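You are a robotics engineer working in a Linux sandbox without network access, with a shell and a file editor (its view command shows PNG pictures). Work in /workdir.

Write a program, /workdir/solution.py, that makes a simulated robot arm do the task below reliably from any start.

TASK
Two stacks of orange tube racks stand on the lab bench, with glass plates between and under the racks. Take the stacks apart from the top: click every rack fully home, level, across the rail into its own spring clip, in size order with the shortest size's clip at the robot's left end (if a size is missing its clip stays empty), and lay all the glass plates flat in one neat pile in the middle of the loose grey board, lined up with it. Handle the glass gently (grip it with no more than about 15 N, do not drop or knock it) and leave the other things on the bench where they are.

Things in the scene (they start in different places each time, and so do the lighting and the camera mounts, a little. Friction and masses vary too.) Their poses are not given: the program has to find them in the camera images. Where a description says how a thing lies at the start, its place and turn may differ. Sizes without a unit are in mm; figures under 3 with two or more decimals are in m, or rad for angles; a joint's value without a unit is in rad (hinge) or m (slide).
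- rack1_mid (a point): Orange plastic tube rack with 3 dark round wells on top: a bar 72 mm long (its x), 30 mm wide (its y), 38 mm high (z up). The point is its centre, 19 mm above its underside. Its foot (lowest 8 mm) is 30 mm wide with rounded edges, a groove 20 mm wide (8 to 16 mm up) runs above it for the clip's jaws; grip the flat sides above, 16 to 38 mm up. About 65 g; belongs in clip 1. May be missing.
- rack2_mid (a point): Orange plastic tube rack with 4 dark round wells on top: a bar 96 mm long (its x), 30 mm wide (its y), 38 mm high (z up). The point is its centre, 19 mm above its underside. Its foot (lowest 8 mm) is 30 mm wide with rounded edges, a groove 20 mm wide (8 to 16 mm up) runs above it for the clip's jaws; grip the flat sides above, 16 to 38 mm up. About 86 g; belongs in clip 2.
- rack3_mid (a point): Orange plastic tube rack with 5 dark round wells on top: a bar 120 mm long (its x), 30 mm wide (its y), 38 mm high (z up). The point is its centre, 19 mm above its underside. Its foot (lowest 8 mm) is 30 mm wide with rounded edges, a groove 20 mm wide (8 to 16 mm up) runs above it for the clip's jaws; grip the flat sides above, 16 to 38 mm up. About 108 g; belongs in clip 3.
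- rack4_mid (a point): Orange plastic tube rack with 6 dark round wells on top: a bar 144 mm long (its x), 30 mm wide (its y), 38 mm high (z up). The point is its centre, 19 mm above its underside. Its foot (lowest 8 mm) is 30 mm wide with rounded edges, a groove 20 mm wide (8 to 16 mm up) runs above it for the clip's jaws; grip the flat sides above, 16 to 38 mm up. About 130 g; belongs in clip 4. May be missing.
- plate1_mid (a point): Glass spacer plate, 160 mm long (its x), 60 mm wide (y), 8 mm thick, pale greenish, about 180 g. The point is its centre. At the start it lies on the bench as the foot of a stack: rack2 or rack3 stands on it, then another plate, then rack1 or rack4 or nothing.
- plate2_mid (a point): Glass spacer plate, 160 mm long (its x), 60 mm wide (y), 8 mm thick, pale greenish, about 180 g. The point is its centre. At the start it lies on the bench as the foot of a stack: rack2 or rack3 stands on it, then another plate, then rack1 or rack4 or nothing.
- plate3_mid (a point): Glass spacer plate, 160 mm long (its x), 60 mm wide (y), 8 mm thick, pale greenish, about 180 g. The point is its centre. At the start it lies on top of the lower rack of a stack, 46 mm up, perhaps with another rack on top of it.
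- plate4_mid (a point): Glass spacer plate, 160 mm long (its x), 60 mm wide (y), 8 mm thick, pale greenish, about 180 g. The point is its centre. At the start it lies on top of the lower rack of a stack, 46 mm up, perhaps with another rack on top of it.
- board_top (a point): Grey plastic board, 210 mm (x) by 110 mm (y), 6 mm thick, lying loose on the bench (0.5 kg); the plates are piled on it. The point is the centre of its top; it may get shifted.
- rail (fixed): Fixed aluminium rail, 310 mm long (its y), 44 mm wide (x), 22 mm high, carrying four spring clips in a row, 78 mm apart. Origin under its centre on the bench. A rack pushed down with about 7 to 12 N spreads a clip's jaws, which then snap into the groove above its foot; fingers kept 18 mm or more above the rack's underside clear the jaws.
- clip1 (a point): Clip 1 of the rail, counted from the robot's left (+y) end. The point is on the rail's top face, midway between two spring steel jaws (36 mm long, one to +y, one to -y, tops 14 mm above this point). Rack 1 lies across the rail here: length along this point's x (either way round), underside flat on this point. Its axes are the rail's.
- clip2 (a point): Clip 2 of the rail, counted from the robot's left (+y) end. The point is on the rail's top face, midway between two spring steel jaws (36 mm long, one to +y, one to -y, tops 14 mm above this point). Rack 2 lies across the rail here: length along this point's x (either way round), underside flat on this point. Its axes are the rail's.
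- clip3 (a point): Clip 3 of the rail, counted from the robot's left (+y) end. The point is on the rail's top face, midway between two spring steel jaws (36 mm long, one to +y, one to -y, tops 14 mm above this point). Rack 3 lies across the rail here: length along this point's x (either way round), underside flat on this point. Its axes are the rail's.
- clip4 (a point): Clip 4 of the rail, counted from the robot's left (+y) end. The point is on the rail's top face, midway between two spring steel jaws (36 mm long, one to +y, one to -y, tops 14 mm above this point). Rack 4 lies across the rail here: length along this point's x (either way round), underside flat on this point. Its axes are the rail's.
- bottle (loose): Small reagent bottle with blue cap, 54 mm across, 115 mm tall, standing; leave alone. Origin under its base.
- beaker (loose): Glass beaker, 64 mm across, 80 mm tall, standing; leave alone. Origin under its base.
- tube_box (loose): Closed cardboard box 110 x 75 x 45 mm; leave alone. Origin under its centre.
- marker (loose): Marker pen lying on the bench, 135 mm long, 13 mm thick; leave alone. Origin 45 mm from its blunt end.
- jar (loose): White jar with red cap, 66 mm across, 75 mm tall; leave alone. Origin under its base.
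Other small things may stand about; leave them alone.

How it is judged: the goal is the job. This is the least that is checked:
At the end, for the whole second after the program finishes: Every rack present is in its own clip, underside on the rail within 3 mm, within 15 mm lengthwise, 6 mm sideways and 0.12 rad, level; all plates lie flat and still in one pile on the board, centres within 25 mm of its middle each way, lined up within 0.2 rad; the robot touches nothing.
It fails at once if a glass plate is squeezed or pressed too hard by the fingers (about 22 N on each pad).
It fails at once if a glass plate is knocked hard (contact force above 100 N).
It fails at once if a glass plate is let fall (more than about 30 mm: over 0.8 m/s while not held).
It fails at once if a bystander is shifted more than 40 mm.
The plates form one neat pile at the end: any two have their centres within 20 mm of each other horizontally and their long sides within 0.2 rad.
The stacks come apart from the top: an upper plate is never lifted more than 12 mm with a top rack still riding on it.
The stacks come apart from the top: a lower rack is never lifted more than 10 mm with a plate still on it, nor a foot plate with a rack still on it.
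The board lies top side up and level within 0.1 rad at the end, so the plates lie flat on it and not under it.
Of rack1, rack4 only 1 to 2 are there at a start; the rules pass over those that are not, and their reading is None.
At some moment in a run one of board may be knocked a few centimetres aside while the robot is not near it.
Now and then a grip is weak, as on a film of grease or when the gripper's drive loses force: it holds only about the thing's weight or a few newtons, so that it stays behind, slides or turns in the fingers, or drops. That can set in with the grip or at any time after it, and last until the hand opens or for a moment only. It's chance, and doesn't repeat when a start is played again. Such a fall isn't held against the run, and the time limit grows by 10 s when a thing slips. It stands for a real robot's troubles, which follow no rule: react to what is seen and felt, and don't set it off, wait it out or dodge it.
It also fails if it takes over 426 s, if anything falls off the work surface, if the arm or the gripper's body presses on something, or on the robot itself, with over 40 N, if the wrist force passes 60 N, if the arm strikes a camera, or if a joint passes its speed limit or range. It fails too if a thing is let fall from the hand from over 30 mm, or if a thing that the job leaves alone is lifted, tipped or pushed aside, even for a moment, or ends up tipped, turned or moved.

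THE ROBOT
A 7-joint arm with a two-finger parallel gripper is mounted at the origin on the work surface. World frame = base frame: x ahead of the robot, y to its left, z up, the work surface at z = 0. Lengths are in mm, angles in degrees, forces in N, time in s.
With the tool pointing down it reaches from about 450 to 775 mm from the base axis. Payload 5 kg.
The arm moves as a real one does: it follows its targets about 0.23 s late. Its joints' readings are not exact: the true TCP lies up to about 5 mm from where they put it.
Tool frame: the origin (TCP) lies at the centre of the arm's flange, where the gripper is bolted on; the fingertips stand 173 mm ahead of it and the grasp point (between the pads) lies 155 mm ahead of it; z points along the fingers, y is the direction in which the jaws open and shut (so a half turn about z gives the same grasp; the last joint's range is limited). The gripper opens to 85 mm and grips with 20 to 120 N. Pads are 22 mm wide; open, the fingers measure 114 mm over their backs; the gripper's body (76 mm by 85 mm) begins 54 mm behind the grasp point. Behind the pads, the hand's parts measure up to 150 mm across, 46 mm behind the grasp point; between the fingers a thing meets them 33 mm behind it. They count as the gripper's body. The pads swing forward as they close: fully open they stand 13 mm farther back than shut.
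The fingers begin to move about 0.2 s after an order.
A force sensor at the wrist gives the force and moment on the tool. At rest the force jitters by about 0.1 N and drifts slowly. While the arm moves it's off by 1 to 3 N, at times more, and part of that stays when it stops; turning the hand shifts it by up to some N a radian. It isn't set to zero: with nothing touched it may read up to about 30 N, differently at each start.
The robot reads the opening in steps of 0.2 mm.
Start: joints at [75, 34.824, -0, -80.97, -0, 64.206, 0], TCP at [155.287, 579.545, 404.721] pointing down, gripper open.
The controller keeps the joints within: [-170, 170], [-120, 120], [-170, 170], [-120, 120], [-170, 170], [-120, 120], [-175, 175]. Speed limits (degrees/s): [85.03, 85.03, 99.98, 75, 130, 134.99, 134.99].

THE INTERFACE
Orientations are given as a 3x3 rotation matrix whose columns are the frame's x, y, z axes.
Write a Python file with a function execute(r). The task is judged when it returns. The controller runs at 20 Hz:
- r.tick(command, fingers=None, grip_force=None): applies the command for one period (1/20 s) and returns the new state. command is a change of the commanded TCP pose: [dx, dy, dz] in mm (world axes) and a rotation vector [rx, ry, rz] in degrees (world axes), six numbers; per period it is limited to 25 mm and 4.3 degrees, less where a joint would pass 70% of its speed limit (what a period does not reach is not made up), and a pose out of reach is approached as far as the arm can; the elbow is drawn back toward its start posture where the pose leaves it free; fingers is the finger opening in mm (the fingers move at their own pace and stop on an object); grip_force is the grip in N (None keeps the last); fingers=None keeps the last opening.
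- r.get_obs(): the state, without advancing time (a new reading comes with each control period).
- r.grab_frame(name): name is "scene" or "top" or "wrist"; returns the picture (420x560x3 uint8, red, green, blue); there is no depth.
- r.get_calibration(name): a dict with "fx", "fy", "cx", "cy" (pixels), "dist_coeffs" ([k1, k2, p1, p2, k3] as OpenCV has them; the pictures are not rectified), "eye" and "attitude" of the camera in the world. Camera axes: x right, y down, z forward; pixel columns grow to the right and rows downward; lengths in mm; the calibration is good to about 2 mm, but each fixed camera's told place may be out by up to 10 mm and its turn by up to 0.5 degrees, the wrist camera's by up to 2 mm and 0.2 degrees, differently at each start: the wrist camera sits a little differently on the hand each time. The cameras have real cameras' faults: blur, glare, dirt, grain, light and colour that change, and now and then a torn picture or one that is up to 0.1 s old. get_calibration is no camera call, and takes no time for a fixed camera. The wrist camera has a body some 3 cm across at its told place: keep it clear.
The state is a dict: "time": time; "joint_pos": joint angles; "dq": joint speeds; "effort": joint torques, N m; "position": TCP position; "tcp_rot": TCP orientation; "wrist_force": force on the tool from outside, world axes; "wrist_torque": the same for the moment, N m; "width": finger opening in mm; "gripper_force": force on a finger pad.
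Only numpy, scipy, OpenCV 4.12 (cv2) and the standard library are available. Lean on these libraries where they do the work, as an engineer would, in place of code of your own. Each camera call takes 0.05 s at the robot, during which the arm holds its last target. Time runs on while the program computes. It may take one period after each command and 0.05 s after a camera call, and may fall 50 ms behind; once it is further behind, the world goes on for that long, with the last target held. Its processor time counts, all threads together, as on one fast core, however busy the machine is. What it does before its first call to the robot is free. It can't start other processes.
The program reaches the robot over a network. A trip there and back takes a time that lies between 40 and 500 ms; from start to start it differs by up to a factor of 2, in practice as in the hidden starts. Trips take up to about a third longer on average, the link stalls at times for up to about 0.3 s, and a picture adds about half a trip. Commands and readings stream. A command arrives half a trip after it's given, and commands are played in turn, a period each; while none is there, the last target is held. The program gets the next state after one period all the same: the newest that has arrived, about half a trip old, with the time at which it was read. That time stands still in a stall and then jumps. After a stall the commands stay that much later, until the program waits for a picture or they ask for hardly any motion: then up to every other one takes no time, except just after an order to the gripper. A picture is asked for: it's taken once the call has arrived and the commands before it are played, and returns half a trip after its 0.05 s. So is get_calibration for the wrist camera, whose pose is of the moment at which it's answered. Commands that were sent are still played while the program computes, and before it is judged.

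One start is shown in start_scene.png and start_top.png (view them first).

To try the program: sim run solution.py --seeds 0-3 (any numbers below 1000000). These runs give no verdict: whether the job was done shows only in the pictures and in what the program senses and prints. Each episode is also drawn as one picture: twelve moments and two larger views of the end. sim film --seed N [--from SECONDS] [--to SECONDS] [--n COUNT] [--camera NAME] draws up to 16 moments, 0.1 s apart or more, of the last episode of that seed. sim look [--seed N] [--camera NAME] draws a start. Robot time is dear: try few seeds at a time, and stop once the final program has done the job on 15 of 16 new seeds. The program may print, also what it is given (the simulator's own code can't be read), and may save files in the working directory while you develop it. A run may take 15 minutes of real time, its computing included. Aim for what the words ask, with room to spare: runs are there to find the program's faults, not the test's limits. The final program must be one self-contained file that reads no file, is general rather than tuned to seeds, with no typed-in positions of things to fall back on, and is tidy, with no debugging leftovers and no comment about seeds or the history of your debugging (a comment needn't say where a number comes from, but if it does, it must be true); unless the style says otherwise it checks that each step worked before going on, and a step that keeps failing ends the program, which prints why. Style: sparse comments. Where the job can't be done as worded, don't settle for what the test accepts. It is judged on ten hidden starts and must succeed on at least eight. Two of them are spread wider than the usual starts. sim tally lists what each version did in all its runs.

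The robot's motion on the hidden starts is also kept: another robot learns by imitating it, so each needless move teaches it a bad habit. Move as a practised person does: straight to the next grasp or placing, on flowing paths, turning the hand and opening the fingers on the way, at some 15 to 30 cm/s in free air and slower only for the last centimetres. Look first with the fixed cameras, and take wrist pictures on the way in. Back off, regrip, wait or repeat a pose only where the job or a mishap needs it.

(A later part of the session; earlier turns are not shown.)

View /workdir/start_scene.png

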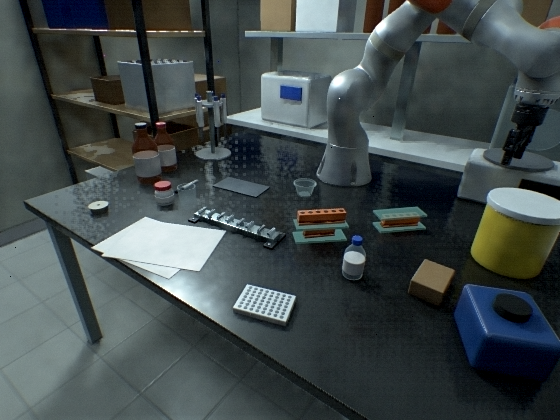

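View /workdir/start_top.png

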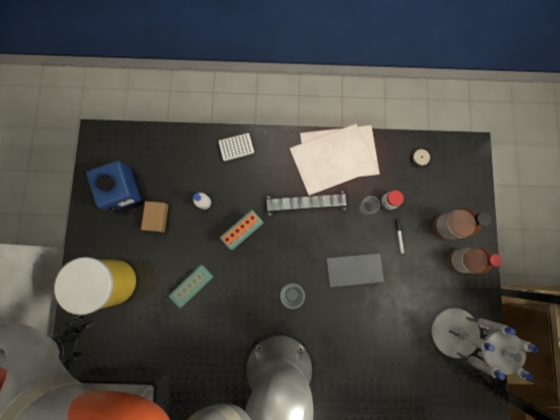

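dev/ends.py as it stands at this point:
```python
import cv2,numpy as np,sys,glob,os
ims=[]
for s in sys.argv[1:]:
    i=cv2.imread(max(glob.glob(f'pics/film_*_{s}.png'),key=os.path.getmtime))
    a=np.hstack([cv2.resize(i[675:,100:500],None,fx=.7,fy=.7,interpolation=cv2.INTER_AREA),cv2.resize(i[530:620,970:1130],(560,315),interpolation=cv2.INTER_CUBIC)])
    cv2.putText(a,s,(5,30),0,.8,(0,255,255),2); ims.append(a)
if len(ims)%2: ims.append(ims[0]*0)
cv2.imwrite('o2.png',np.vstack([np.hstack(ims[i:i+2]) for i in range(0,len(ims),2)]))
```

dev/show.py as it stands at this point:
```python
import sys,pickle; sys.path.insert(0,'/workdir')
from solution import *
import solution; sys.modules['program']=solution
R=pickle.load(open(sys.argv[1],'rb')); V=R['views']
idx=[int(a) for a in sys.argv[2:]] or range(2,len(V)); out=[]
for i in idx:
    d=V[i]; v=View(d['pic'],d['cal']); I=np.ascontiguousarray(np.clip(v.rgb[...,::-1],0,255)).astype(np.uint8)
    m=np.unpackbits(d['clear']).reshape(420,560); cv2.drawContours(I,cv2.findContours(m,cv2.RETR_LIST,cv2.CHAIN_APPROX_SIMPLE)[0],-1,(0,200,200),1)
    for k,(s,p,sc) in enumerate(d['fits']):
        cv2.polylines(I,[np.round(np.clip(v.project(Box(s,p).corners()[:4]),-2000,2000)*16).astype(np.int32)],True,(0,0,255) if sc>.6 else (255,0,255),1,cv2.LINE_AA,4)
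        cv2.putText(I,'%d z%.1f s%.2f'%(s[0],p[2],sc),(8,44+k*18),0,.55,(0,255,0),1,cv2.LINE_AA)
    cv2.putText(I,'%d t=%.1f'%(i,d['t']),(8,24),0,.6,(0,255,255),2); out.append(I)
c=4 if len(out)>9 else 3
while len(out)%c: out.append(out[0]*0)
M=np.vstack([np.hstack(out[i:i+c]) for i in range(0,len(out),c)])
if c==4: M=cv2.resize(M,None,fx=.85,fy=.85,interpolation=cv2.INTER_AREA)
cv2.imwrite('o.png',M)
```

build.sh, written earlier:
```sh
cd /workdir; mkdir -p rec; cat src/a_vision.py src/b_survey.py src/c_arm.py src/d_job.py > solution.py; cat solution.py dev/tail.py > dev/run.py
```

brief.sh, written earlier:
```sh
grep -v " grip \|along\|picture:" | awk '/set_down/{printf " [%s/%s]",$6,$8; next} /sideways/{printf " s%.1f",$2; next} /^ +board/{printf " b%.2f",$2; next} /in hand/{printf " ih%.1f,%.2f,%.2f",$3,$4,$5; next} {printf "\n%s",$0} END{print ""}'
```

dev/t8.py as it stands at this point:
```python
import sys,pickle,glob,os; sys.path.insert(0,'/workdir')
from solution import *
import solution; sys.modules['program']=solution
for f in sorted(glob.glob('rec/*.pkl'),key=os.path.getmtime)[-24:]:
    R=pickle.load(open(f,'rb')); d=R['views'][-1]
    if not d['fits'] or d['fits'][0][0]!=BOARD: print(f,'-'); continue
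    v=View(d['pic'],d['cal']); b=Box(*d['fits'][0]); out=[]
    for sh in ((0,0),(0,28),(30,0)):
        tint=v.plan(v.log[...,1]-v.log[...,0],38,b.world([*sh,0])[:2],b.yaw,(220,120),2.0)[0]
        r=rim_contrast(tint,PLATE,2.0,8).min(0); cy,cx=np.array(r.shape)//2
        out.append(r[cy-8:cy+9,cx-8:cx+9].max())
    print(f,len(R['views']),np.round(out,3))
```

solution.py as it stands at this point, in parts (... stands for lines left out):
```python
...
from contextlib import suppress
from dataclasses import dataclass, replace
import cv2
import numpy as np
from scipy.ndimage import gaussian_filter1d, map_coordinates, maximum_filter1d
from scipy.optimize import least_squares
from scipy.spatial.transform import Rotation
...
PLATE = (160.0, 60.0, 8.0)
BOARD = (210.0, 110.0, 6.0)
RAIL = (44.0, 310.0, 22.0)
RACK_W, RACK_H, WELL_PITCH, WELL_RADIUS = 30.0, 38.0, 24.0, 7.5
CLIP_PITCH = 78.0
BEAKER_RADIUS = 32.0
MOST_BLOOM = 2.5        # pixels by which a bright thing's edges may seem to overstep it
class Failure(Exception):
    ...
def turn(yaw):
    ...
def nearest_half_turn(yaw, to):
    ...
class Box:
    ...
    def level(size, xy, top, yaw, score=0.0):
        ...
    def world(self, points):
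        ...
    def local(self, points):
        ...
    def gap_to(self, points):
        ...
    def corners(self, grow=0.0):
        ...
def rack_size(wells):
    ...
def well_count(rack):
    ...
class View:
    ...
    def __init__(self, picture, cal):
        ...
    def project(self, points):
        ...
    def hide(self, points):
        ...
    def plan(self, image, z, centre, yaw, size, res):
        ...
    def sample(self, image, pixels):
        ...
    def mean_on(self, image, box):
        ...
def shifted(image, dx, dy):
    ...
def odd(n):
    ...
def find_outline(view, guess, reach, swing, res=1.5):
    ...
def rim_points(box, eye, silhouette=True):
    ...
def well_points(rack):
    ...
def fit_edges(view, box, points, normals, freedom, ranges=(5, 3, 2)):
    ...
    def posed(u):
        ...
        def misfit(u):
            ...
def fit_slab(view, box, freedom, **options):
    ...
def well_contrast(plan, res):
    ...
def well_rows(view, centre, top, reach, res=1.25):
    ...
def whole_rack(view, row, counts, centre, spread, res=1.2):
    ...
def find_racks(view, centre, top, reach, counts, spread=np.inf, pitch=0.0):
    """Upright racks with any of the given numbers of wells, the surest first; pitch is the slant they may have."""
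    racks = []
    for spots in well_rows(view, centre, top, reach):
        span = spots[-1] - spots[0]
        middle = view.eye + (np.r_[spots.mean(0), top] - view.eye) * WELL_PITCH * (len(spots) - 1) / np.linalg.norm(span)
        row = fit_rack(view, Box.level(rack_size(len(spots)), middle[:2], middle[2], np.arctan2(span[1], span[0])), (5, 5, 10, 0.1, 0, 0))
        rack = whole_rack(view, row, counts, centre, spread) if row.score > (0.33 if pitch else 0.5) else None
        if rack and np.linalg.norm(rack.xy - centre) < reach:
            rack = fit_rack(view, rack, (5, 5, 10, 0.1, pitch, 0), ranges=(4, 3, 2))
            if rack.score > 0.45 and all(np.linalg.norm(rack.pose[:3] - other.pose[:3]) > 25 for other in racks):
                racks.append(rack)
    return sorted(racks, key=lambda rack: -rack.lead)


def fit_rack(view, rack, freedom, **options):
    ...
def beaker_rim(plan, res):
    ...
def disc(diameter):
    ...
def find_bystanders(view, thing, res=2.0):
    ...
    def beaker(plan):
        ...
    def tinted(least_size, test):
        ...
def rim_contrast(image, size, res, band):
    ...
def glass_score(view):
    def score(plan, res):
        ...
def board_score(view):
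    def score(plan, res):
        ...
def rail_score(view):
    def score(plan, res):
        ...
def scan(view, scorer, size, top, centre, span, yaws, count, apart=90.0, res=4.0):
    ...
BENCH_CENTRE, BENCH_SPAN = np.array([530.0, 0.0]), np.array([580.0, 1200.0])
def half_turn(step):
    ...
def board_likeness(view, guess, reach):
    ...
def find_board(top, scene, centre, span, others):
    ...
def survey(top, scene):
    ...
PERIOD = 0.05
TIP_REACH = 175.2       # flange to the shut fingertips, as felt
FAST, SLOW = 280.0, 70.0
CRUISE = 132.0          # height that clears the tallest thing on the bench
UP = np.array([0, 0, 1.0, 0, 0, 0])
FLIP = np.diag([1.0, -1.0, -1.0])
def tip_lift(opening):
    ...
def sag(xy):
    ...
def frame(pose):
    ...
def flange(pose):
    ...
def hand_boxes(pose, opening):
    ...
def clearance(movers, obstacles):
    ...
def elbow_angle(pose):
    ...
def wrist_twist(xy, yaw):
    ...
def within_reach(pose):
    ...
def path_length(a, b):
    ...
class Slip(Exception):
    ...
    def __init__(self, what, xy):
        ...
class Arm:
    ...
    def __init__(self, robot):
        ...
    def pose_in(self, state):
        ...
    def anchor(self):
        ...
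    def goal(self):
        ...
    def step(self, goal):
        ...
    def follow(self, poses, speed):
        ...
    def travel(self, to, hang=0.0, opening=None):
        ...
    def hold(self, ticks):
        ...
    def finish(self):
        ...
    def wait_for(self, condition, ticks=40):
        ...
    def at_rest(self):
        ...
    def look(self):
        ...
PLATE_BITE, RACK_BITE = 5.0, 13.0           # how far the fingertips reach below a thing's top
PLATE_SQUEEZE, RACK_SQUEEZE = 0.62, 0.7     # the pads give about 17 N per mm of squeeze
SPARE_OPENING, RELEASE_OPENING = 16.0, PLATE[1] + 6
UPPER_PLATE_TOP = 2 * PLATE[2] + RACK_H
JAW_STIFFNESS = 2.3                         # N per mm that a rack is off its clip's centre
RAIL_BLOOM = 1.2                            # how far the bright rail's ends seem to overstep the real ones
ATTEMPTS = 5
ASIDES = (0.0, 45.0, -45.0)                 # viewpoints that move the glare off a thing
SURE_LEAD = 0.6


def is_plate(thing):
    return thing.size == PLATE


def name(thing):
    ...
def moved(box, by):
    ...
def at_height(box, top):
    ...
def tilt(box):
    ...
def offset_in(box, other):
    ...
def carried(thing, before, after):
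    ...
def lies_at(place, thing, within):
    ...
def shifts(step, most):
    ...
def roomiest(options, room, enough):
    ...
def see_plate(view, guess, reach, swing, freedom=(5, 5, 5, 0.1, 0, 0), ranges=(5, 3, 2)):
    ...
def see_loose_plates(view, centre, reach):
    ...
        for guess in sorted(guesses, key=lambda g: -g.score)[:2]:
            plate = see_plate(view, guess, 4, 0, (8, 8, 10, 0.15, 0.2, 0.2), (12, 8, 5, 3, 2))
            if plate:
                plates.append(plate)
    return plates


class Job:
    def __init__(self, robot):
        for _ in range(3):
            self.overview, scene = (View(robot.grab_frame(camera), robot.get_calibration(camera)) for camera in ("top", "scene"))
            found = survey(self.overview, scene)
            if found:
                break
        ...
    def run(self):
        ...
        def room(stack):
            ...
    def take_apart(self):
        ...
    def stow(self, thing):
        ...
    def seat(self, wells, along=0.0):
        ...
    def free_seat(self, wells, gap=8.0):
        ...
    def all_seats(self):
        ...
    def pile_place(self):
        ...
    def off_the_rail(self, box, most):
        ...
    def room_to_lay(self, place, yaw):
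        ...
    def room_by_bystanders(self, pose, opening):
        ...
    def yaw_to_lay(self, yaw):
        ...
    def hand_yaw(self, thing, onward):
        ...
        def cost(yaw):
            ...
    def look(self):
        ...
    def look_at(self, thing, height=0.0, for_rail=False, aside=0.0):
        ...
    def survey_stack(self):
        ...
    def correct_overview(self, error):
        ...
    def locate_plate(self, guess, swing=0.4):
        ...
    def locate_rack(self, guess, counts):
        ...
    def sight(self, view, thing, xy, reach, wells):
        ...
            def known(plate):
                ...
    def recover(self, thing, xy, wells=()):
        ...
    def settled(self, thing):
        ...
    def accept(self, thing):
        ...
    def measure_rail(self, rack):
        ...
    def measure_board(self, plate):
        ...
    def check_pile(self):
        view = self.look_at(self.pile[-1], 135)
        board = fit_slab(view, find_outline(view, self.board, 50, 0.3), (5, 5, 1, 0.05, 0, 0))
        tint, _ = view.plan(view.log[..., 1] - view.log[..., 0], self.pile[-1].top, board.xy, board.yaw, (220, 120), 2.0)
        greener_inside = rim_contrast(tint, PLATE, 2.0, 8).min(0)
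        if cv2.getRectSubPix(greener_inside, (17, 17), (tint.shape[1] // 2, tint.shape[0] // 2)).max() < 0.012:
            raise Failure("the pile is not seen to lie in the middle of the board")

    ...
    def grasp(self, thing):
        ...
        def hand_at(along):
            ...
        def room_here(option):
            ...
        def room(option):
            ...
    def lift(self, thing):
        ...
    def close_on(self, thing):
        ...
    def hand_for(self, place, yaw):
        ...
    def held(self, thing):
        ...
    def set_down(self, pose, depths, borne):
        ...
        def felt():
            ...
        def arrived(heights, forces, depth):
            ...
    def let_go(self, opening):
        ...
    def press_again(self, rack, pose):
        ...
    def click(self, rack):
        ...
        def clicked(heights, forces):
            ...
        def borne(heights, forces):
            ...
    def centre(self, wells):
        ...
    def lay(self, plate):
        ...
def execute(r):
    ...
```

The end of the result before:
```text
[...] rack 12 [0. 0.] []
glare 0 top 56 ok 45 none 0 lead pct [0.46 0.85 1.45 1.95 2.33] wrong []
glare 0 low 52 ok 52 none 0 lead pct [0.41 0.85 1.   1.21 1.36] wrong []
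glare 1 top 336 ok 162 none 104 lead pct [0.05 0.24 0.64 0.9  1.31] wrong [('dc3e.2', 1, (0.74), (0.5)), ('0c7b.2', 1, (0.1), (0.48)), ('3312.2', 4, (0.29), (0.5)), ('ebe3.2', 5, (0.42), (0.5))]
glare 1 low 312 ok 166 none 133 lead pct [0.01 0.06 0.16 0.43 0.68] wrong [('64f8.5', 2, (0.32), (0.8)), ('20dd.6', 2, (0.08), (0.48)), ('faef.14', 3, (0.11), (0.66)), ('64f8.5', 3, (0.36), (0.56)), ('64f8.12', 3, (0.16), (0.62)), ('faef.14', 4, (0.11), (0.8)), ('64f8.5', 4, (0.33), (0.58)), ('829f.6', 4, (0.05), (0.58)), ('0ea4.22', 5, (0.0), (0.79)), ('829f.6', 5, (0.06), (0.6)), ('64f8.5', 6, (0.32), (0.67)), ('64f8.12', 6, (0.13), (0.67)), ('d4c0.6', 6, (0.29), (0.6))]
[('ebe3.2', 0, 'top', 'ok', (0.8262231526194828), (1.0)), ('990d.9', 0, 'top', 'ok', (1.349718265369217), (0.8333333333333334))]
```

```bash
cd /workdir && python - <<'E'
exec(open('dev/ed.py').read())
sub(A,"                racks.append(rack)\n    return sorted","                racks.append(replace(rack, lead=rack.lead * rack.score))\n    return sorted")
sub(D,"SURE_LEAD = 0.6","SURE_LEAD = 0.55")
E
sh dev/build.sh; python - <<'E'
import sys,pickle; sys.path.insert(0,'/workdir')
import solution; sys.modules['program']=solution
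from solution import *
np.set_printoptions(precision=1,suppress=True)
V=pickle.load(open('rec/64f8cbad.pkl','rb'))['views']
for i,d in enumerate(V):
    if d['fits'] and d['fits'][-1][0][0]==210:
        t=Box(*d['fits'][-1]); v=View(d['pic'],d['cal']); v.clear=np.unpackbits(d['clear']).reshape(420,560).astype(np.float32)
        r=replace(find_outline(v,Box.level(BOARD,t.xy+[4,-3],6,t.yaw),80,.2,2.0),size=(210,110,0))
        print(i,t.pose[:3],t.score,[(o.pose[:3],round(o.score,2)) for o in (fit_slab(v,r,(5,5,h,.05,0,0),ranges=(9,4,2)) for h in (1,4))])
E
python dev/t10.py 18 6
```

```text
3 [ 363.3 -374.7    5.7] 0.6363636363636364 [(array([ 363.3, -374.7,    5.7]), np.float64(0.64)), (array([ 363.3, -374.7,    4.2]), np.float64(0.64))]
4 [ 356.8 -371.2   -8.7] 1.0 [(array([ 361.8, -373.6,    0.4]), np.float64(1.0)), (array([ 359.8, -372.9,   -4. ]), np.float64(1.0))]
8 [ 393.4 -361.7    6.3] 0.9545454545454546 [(array([ 393.4, -361.7,    6.3]), np.float64(0.95)), (array([ 393.2, -361.8,    7.2]), np.float64(0.95))]
11 [ 394.3 -361.8    6.1] 1.0 [(array([ 394.3, -361.8,    6.1]), np.float64(1.0)), (array([ 394.3, -361.8,    6.5]), np.float64(1.0))]
14 [ 394.4 -362.     6.5] 1.0 [(array([ 394.4, -362. ,    6.5]), np.float64(1.0)), (array([ 394.4, -361.9,    7.2]), np.float64(1.0))]
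Counter({'ok ': 150})
```

```bash
cd /workdir && sim run solution.py --seeds 250-255 2>&1 | grep -v drawn; sim tally | tail -1; python dev/ends.py 250 251 252 253 254 255
```

View /workdir/o2.png

```text
seed 250: ran (99.33 s, 1.84 s of it while the program computed)
  peaks (forces smoothed over 0.04 s; joint_speed as a share of its limit): {'wrist_N': 24.56, 'joint_speed': 0.51}
seed 251: ran (100.72 s, 1.67 s of it while the program computed)
  peaks (forces smoothed over 0.04 s; joint_speed as a share of its limit): {'wrist_N': 27.04, 'joint_speed': 0.56}
seed 252: ran (92.12 s, 2.1 s of it while the program computed)
  peaks (forces smoothed over 0.04 s; joint_speed as a share of its limit): {'wrist_N': 13.24, 'joint_speed': 0.5}
  printed:
    Stopped: the pile is not seen to lie in the middle of the board.
seed 253: ran (96.24 s, 2.14 s of it while the program computed)
  peaks (forces smoothed over 0.04 s; joint_speed as a share of its limit): {'wrist_N': 25.92, 'joint_speed': 0.57}
seed 254: ran (86.83 s, 1.63 s of it while the program computed)
  peaks (forces smoothed over 0.04 s; joint_speed as a share of its limit): {'wrist_N': 13.65, 'joint_speed': 0.5}
seed 255: ran (81.9 s, 1.6 s of it while the program computed)
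  peaks (forces smoothed over 0.04 s; joint_speed as a share of its limit): {'wrist_N': 12.45, 'joint_speed': 0.6}
6 run
version 31, solution.py as it stands: 6 runs, on seeds 250-255; peak wrist force 27 N, highest fall 0 mm, largest shift of a thing to be left alone 0 mm
```

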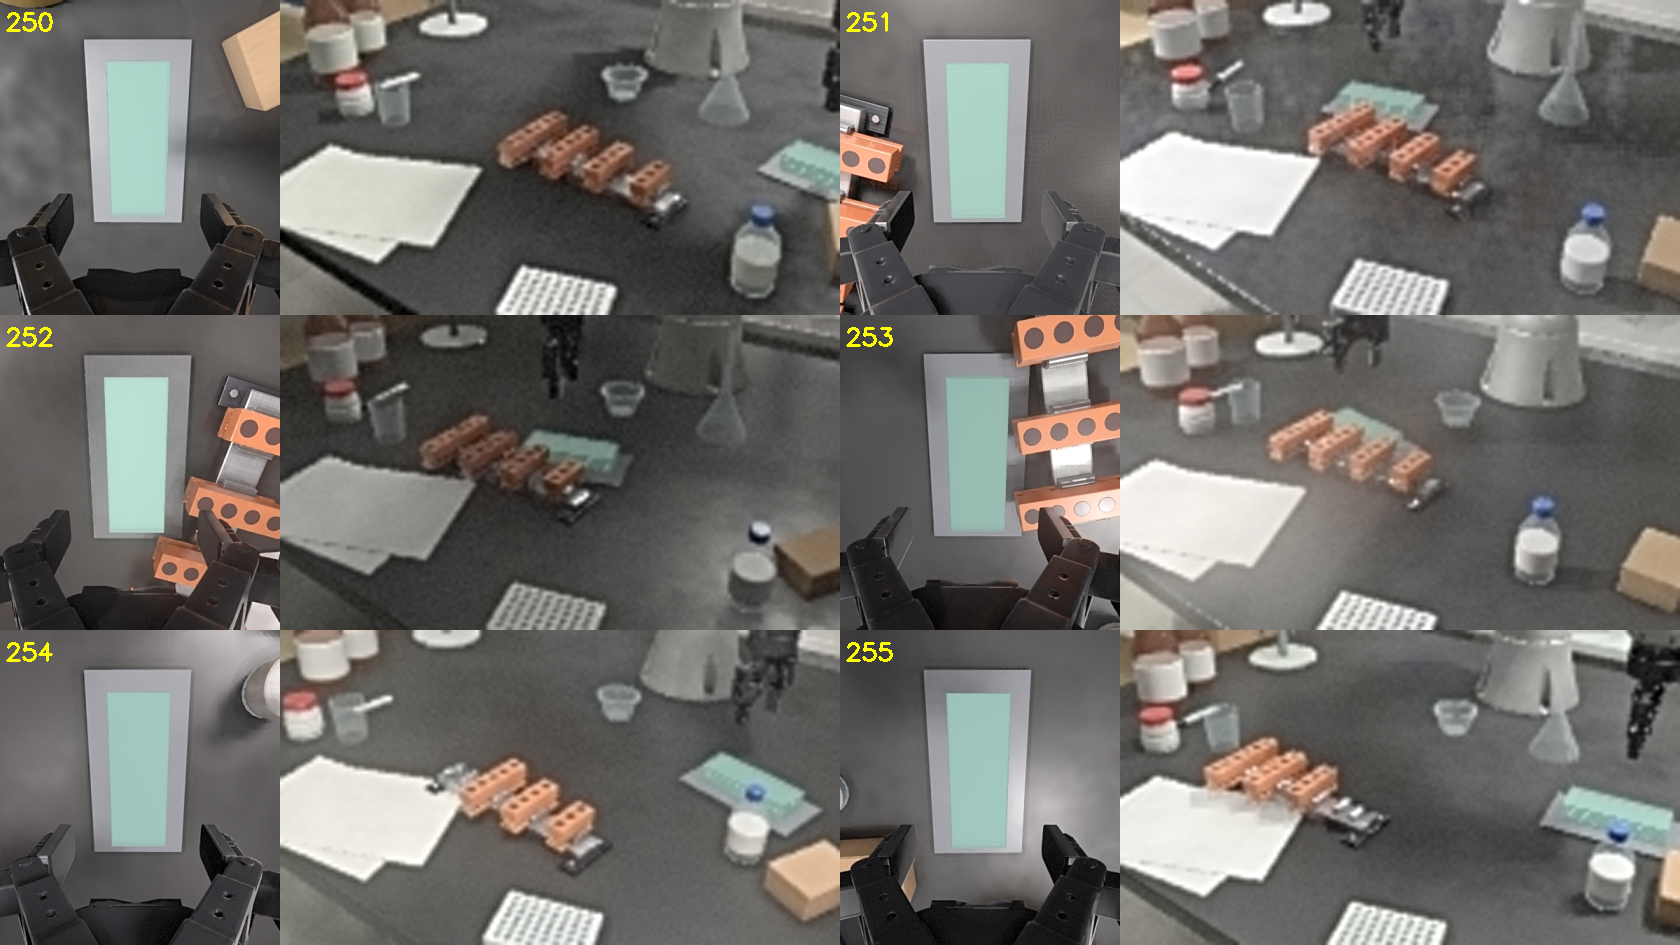

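```bash
cd /workdir && sim run dev/run.py --seeds 252 | sh dev/brief.sh; f=rec/$(ls -t rec | head -1); python dev/show.py $f -3 -2 -1
sed -i 's/r=rim_contrast(tint,PLATE,2.0,8).min(0);/g=v.plan(v.log[...,1],38,b.world([*sh,0])[:2],b.yaw,(220,120),2.0)[0]; r=np.maximum(rim_contrast(tint,PLATE,2.0,8),0.2*rim_contrast(g,PLATE,2.0,8)).min(0);/; s/\[-24:\]/[-30:]/' dev/t8.py; python dev/t8.py
```

View /workdir/o.png

```text

seed 252: ran (94.35 s, 2.19 s of it while the program computed)
  peaks (forces smoothed over 0.04 s; joint_speed as a share of its limit): {'wrist_N': 21.98, 'joint_speed': 0.5}
    rec/f2d494c4.pkl s-1.1 [0.2/5.3] b1.00
    moved [ 20.55 -44.97   0.  ] looks 1 [0.0/4.5] s2.0 [-0.6/7.3]
         along [-6.   -0.   10.22] b1.00 [0.0/3.5] s1.3 [0.2/5.9]
         along [-6.    0.   10.22] b1.00 [0.0/3.8] s-2.1 [0.2/6.1] b1.00 [0.0/8.0]
    Stopped: the pile is not seen to lie in the middle of the board.
    grabs 19 views 18
1 run
rec/71dda8d9.pkl 15 [0.174 0.001 0.008]
rec/d9c2e2e7.pkl -
rec/0ea46c9c.pkl -
rec/df90ce46.pkl 15 [0.178 0.007 0.003]
rec/c11d09cc.pkl 16 [0.164 0.164 0.004]
rec/dc3ec18d.pkl 24 [0.113 0.002 0.006]
rec/3312952a.pkl -
rec/0c7b2b88.pkl 16 [0.024 0.003 0.001]
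rec/422b3dd7.pkl 15 [0.117 0.001 0.007]
rec/64f8cbad.pkl 16 [0.115 0.002 0.01 ]
rec/829fede2.pkl 16 [0.14  0.001 0.003]
rec/6092100c.pkl 15 [0.157 0.006 0.003]
rec/1421da95.pkl 15 [0.135 0.004 0.006]
rec/20ddf2f8.pkl 15 [0.173 0.002 0.006]
rec/211799d8.pkl 17 [0.174 0.003 0.004]
rec/527d7a6a.pkl 16 [0.148 0.004 0.002]
rec/87c1812f.pkl 15 [0.132 0.001 0.004]
rec/a14fa8e8.pkl 16 [0.195 0.002 0.019]
rec/d4c0dbef.pkl 16 [0.149 0.004 0.004]
rec/97b20aa0.pkl 16 [0.18  0.005 0.007]
rec/d7765f38.pkl 15 [0.021 0.001 0.   ]
rec/a47b58aa.pkl 16 [0.106 0.01  0.004]
rec/f9d6c5a6.pkl 16 [0.176 0.002 0.006]
rec/a286da66.pkl -
rec/990da13d.pkl 16 [0.062 0.001 0.006]
rec/ebe36cc2.pkl 16 [0.189 0.011 0.012]
rec/65ef28d4.pkl 16 [0.077 0.001 0.013]
rec/204df6bb.pkl 15 [0.2   0.002 0.021]
rec/94f88e8b.pkl 17 [0.123 0.001 0.05 ]
rec/f2d494c4.pkl 18 [0.016 0.001 0.002]
```

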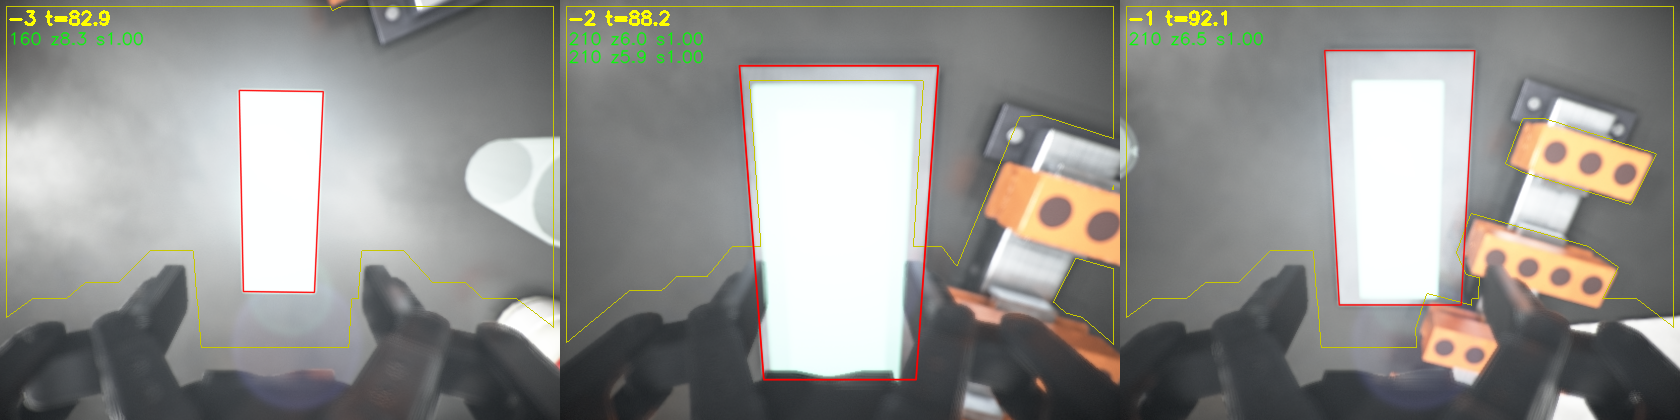

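```bash
cd /workdir && python - <<'E'
exec(open('dev/ed.py').read())
between(D,"        tint, _ = view.plan(",'            raise Failure("the pile is not seen','''        plan, to_world = view.plan(view.log, self.pile[-1].top, board.xy, board.yaw, (260, 160), 2.0)
        greener, brighter = (rim_contrast(layer, PLATE, 2.0, 8) for layer in (plan[..., 1] - plan[..., 0], plan[..., 1]))
        _, contrast, _, at = cv2.minMaxLoc(np.maximum(greener, 0.2 * brighter).min(0)[20:-20, 45:-45])
        if contrast < 0.005 or np.abs(board.local([*to_world @ [at[0] + 45, at[1] + 20, 1], 0])[:2]).max() > 18:
''')
s=open(D).read()
a=s.index("        plan, to_world = view.plan(view.log, self.pile[-1].top"); b=s.index('            raise Failure("the pile is not seen')
s=s[:a]+'''        pile = find_pile(view, board, self.pile[-1].top)
        if pile.score < 0.005 or np.abs(offset_in(board, pile)).max() > 18:
'''+s[b:]
s=s.replace("class Job:",'''def find_pile(view, board, top, res=2.0):
    """The pile is greener than the board round it or, where overexposed, brighter."""
    plan, to_world = view.plan(view.log, top, board.xy, board.yaw, np.add(BOARD[:2], 50), res)
    greener, brighter = (rim_contrast(layer, PLATE, res, 8) for layer in (plan[..., 1] - plan[..., 0], plan[..., 1]))
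    _, contrast, _, at = cv2.minMaxLoc(np.maximum(greener, 0.2 * brighter).min(0))
    return Box.level(PLATE, to_world @ [*at, 1], top, board.yaw, contrast)


class Job:''')
open(D,'w').write(s)
E
sh dev/build.sh; python - <<'E'
import sys,pickle,glob,os; sys.path.insert(0,'/workdir')
from solution import *
import solution; sys.modules['program']=solution
for f in sorted(glob.glob('rec/*.pkl'),key=os.path.getmtime):
    R=pickle.load(open(f,'rb')); d=R['views'][-1]
    if not d['fits'] or d['fits'][0][0]!=BOARD: continue
    v=View(d['pic'],d['cal']); b=Box(*d['fits'][0]); p=find_pile(v,b,38); q=find_pile(v,moved(b,b.rot[:2,1]*28),38)
    print(f[4:8],round(p.score,3),offset_in(b,p)[:2].round(),offset_in(b,q)[:2].round(),end=' | ')
E
```

```text
0382 0.08 [-16.  -8.] [-16.  -8.] | 23b0 0.189 [-0.  0.] [0. 0.] | faef 0.15 [0. 0.] [0. 0.] | 71dd 0.174 [0. 0.] [0. 0.] | df90 0.178 [0. 0.] [0. 0.] | c11d 0.164 [ 0. 12.] [-0. 12.] | dc3e 0.113 [-4. -2.] [-4. -2.] | 0c7b 0.024 [4. 0.] [4. 0.] | 422b 0.117 [2. 0.] [2. 0.] | 64f8 0.115 [-6.  2.] [-6.  2.] | 829f 0.14 [0. 0.] [ 0. -0.] | 6092 0.157 [-2. -0.] [-2. -0.] | 1421 0.135 [-2. -0.] [-2. -0.] | 20dd 0.173 [2. 0.] [2. 0.] | 2117 0.174 [0. 0.] [-0.  0.] | 527d 0.148 [0. 2.] [0. 2.] | 87c1 0.132 [0. 0.] [-0. -0.] | a14f 0.195 [ 2. -0.] [2. 0.] | d4c0 0.149 [-0. -0.] [0. 0.] | 97b2 0.18 [-0. -0.] [-0. -0.] | d776 0.021 [0. 0.] [0. 0.] | a47b 0.106 [ 0. -2.] [ 0. -2.] | f9d6 0.176 [2. 0.] [2. 0.] | 990d 0.062 [0. 2.] [-0.  2.] | ebe3 0.189 [-2.  0.] [-2.  0.] | 65ef 0.077 [-2. -2.] [-2. -2.] | 204d 0.2 [ 2. -2.] [ 2. -2.] | 94f8 0.123 [ 8. -6.] [ 8. -6.] | f2d4 0.017 [ 14. -56.] [4. 2.] |
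```

```bash
cd /workdir && python - <<'E'
exec(open('dev/ed.py').read())
sub(D,"""    _, contrast, _, at = cv2.minMaxLoc(np.maximum(greener, 0.2 * brighter).min(0))
""","""    on_board = cv2.circle(np.zeros(plan.shape[:2], np.uint8), (plan.shape[1] // 2, plan.shape[0] // 2), int(30 / res), 1, -1)
    _, contrast, _, at = cv2.minMaxLoc(np.maximum(greener, 0.2 * brighter).min(0), on_board)
""")
E
sh dev/build.sh; python - <<'E'
import sys,pickle,glob,os; sys.path.insert(0,'/workdir')
from solution import *
import solution; sys.modules['program']=solution
for f in sorted(glob.glob('rec/*.pkl'),key=os.path.getmtime):
    R=pickle.load(open(f,'rb')); d=R['views'][-1]
    if not d['fits'] or d['fits'][0][0]!=BOARD: continue
    v=View(d['pic'],d['cal']); b=Box(*d['fits'][0]); p=find_pile(v,b,38)
    print(f[4:8],round(p.score,3),offset_in(b,p)[:2].round(),end=' | ')
E
echo; sim run solution.py --seeds 256-261 2>&1 | grep -v drawn; sim tally | tail -1; python dev/ends.py 256 257 258 259 260 261
```

View /workdir/o2.png

```text
0382 0.08 [-16.  -8.] | 23b0 0.189 [-0.  0.] | faef 0.15 [0. 0.] | 71dd 0.174 [0. 0.] | df90 0.178 [0. 0.] | c11d 0.164 [ 0. 12.] | dc3e 0.113 [-4. -2.] | 0c7b 0.024 [4. 0.] | 422b 0.117 [2. 0.] | 64f8 0.115 [-6.  2.] | 829f 0.14 [0. 0.] | 6092 0.157 [-2. -0.] | 1421 0.135 [-2. -0.] | 20dd 0.173 [2. 0.] | 2117 0.174 [0. 0.] | 527d 0.148 [0. 2.] | 87c1 0.132 [0. 0.] | a14f 0.195 [ 2. -0.] | d4c0 0.149 [-0. -0.] | 97b2 0.18 [-0. -0.] | d776 0.021 [0. 0.] | a47b 0.106 [ 0. -2.] | f9d6 0.176 [2. 0.] | 990d 0.062 [0. 2.] | ebe3 0.189 [-2.  0.] | 65ef 0.077 [-2. -2.] | 204d 0.2 [ 2. -2.] | 94f8 0.123 [ 8. -6.] | f2d4 0.016 [4. 2.] | 
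seed 256: ran (91.62 s, 1.57 s of it while the program computed)
  peaks (forces smoothed over 0.04 s; joint_speed as a share of its limit): {'wrist_N': 17.98, 'joint_speed': 0.5}
seed 257: ran (83.66 s, 1.69 s of it while the program computed)
  peaks (forces smoothed over 0.04 s; joint_speed as a share of its limit): {'wrist_N': 22.36, 'joint_speed': 0.49}
seed 258: ran (93.1 s, 1.66 s of it while the program computed)
  peaks (forces smoothed over 0.04 s; joint_speed as a share of its limit): {'wrist_N': 20.48, 'joint_speed': 0.51}
seed 259: ran (83.71 s, 1.69 s of it while the program computed)
  peaks (forces smoothed over 0.04 s; joint_speed as a share of its limit): {'wrist_N': 13.45, 'joint_speed': 0.45}
seed 260: ran (83.59 s, 1.78 s of it while the program computed)
  peaks (forces smoothed over 0.04 s; joint_speed as a share of its limit): {'wrist_N': 22.36, 'joint_speed': 0.48}
  printed:
    Stopped: rack 3 was not found again standing upright.
seed 261: ran (79.63 s, 1.75 s of it while the program computed)
  peaks (forces smoothed over 0.04 s; joint_speed as a share of its limit): {'wrist_N': 12.36, 'joint_speed': 0.5}
6 run
version 33, solution.py as it stands: 6 runs, on seeds 256-261; peak wrist force 22 N, highest fall 0 mm, largest shift of a thing to be left alone 0 mm
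```

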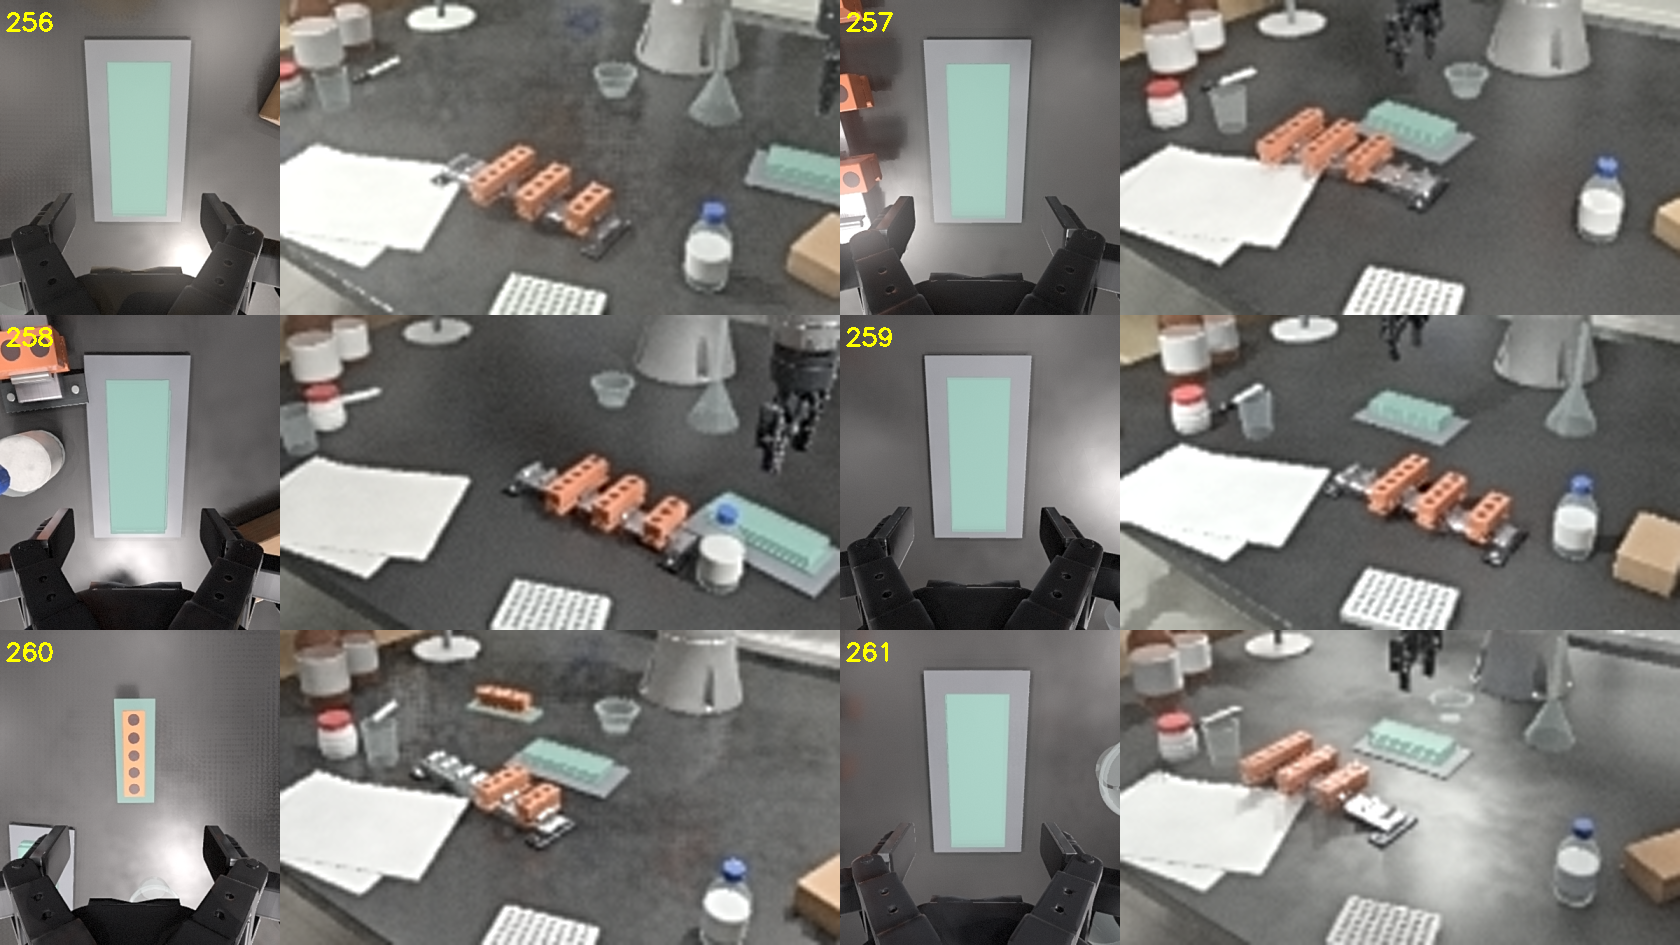

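```bash
cd /workdir && sim run dev/run.py --seeds 260 | cut -c1-150 | grep -v sideways; f=rec/$(ls -t rec | head -1); python dev/show.py $f -9 -8 -7 -6 -5 -4 -3 -2 -1
```

View /workdir/o.png

```text
seed 260: ran (83.64 s, 1.78 s of it while the program computed)
  peaks (forces smoothed over 0.04 s; joint_speed as a share of its limit): {'wrist_N': 27.66, 'joint_speed': 0.49}
  printed:
    rec/5b8d6534.pkl
    7.5 grip a plate [322.81 303.85  54.     1.64   0.     0.  ] w 59.8 pad 5.2 dF [-1.18 -1.58  5.88] bias -0.2
       board 0.045454545454545456
      13.1 set_down h 0.13 cmd -0.7 F 10.2 pad 11.9 jaws -0.2 -0.5 side 0.7
    22.7 grip rack 2 [321.41 308.38  46.     1.64   0.     0.  ] w 29.6 pad 14.9 dF [-2.49 -1.94 14.28] bias -0.2
      29.2 set_down h 0.76 cmd 0.2 F 8.4 pad 15.8 jaws 7.0 -2.9 side 2.1
    35.6 grip a plate [323.17 307.11   8.    -1.47  -0.    -0.  ] w 59.7 pad 10.6 dF [-1.35 -1.76 14.88] bias 0.7
       board 1.0
      41.0 set_down h 0.45 cmd 0.0 F 4.2 pad 11.3 jaws 0.0 -0.5 side 0.6
    50.8 grip rack 1 [ 353.01 -290.53   92.     -1.44   -0.     -0.  ] w 29.6 pad 15.2 dF [-2.46  1.63 10.52] bias 0.7
      57.2 set_down h 0.29 cmd -0.6 F 5.7 pad 15.6 jaws 6.9 -3.1 side 1.4
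    63.3 grip a plate [ 347.81 -290.12   54.     -1.38   -0.     -0.  ] w 59.7 pad 9.9 dF [-1.4   1.45 11.01] bias 0.2
       board 1.0
      68.3 set_down h 0.27 cmd 0.0 F 7.0 pad 11.6 jaws 0.2 -0.4 side 0.6
    Stopped: rack 3 was not found again standing upright.
    grabs 21 views 21
seed 260 drawn, picture: /workdir/pics/film_101_260.png
1 run
```

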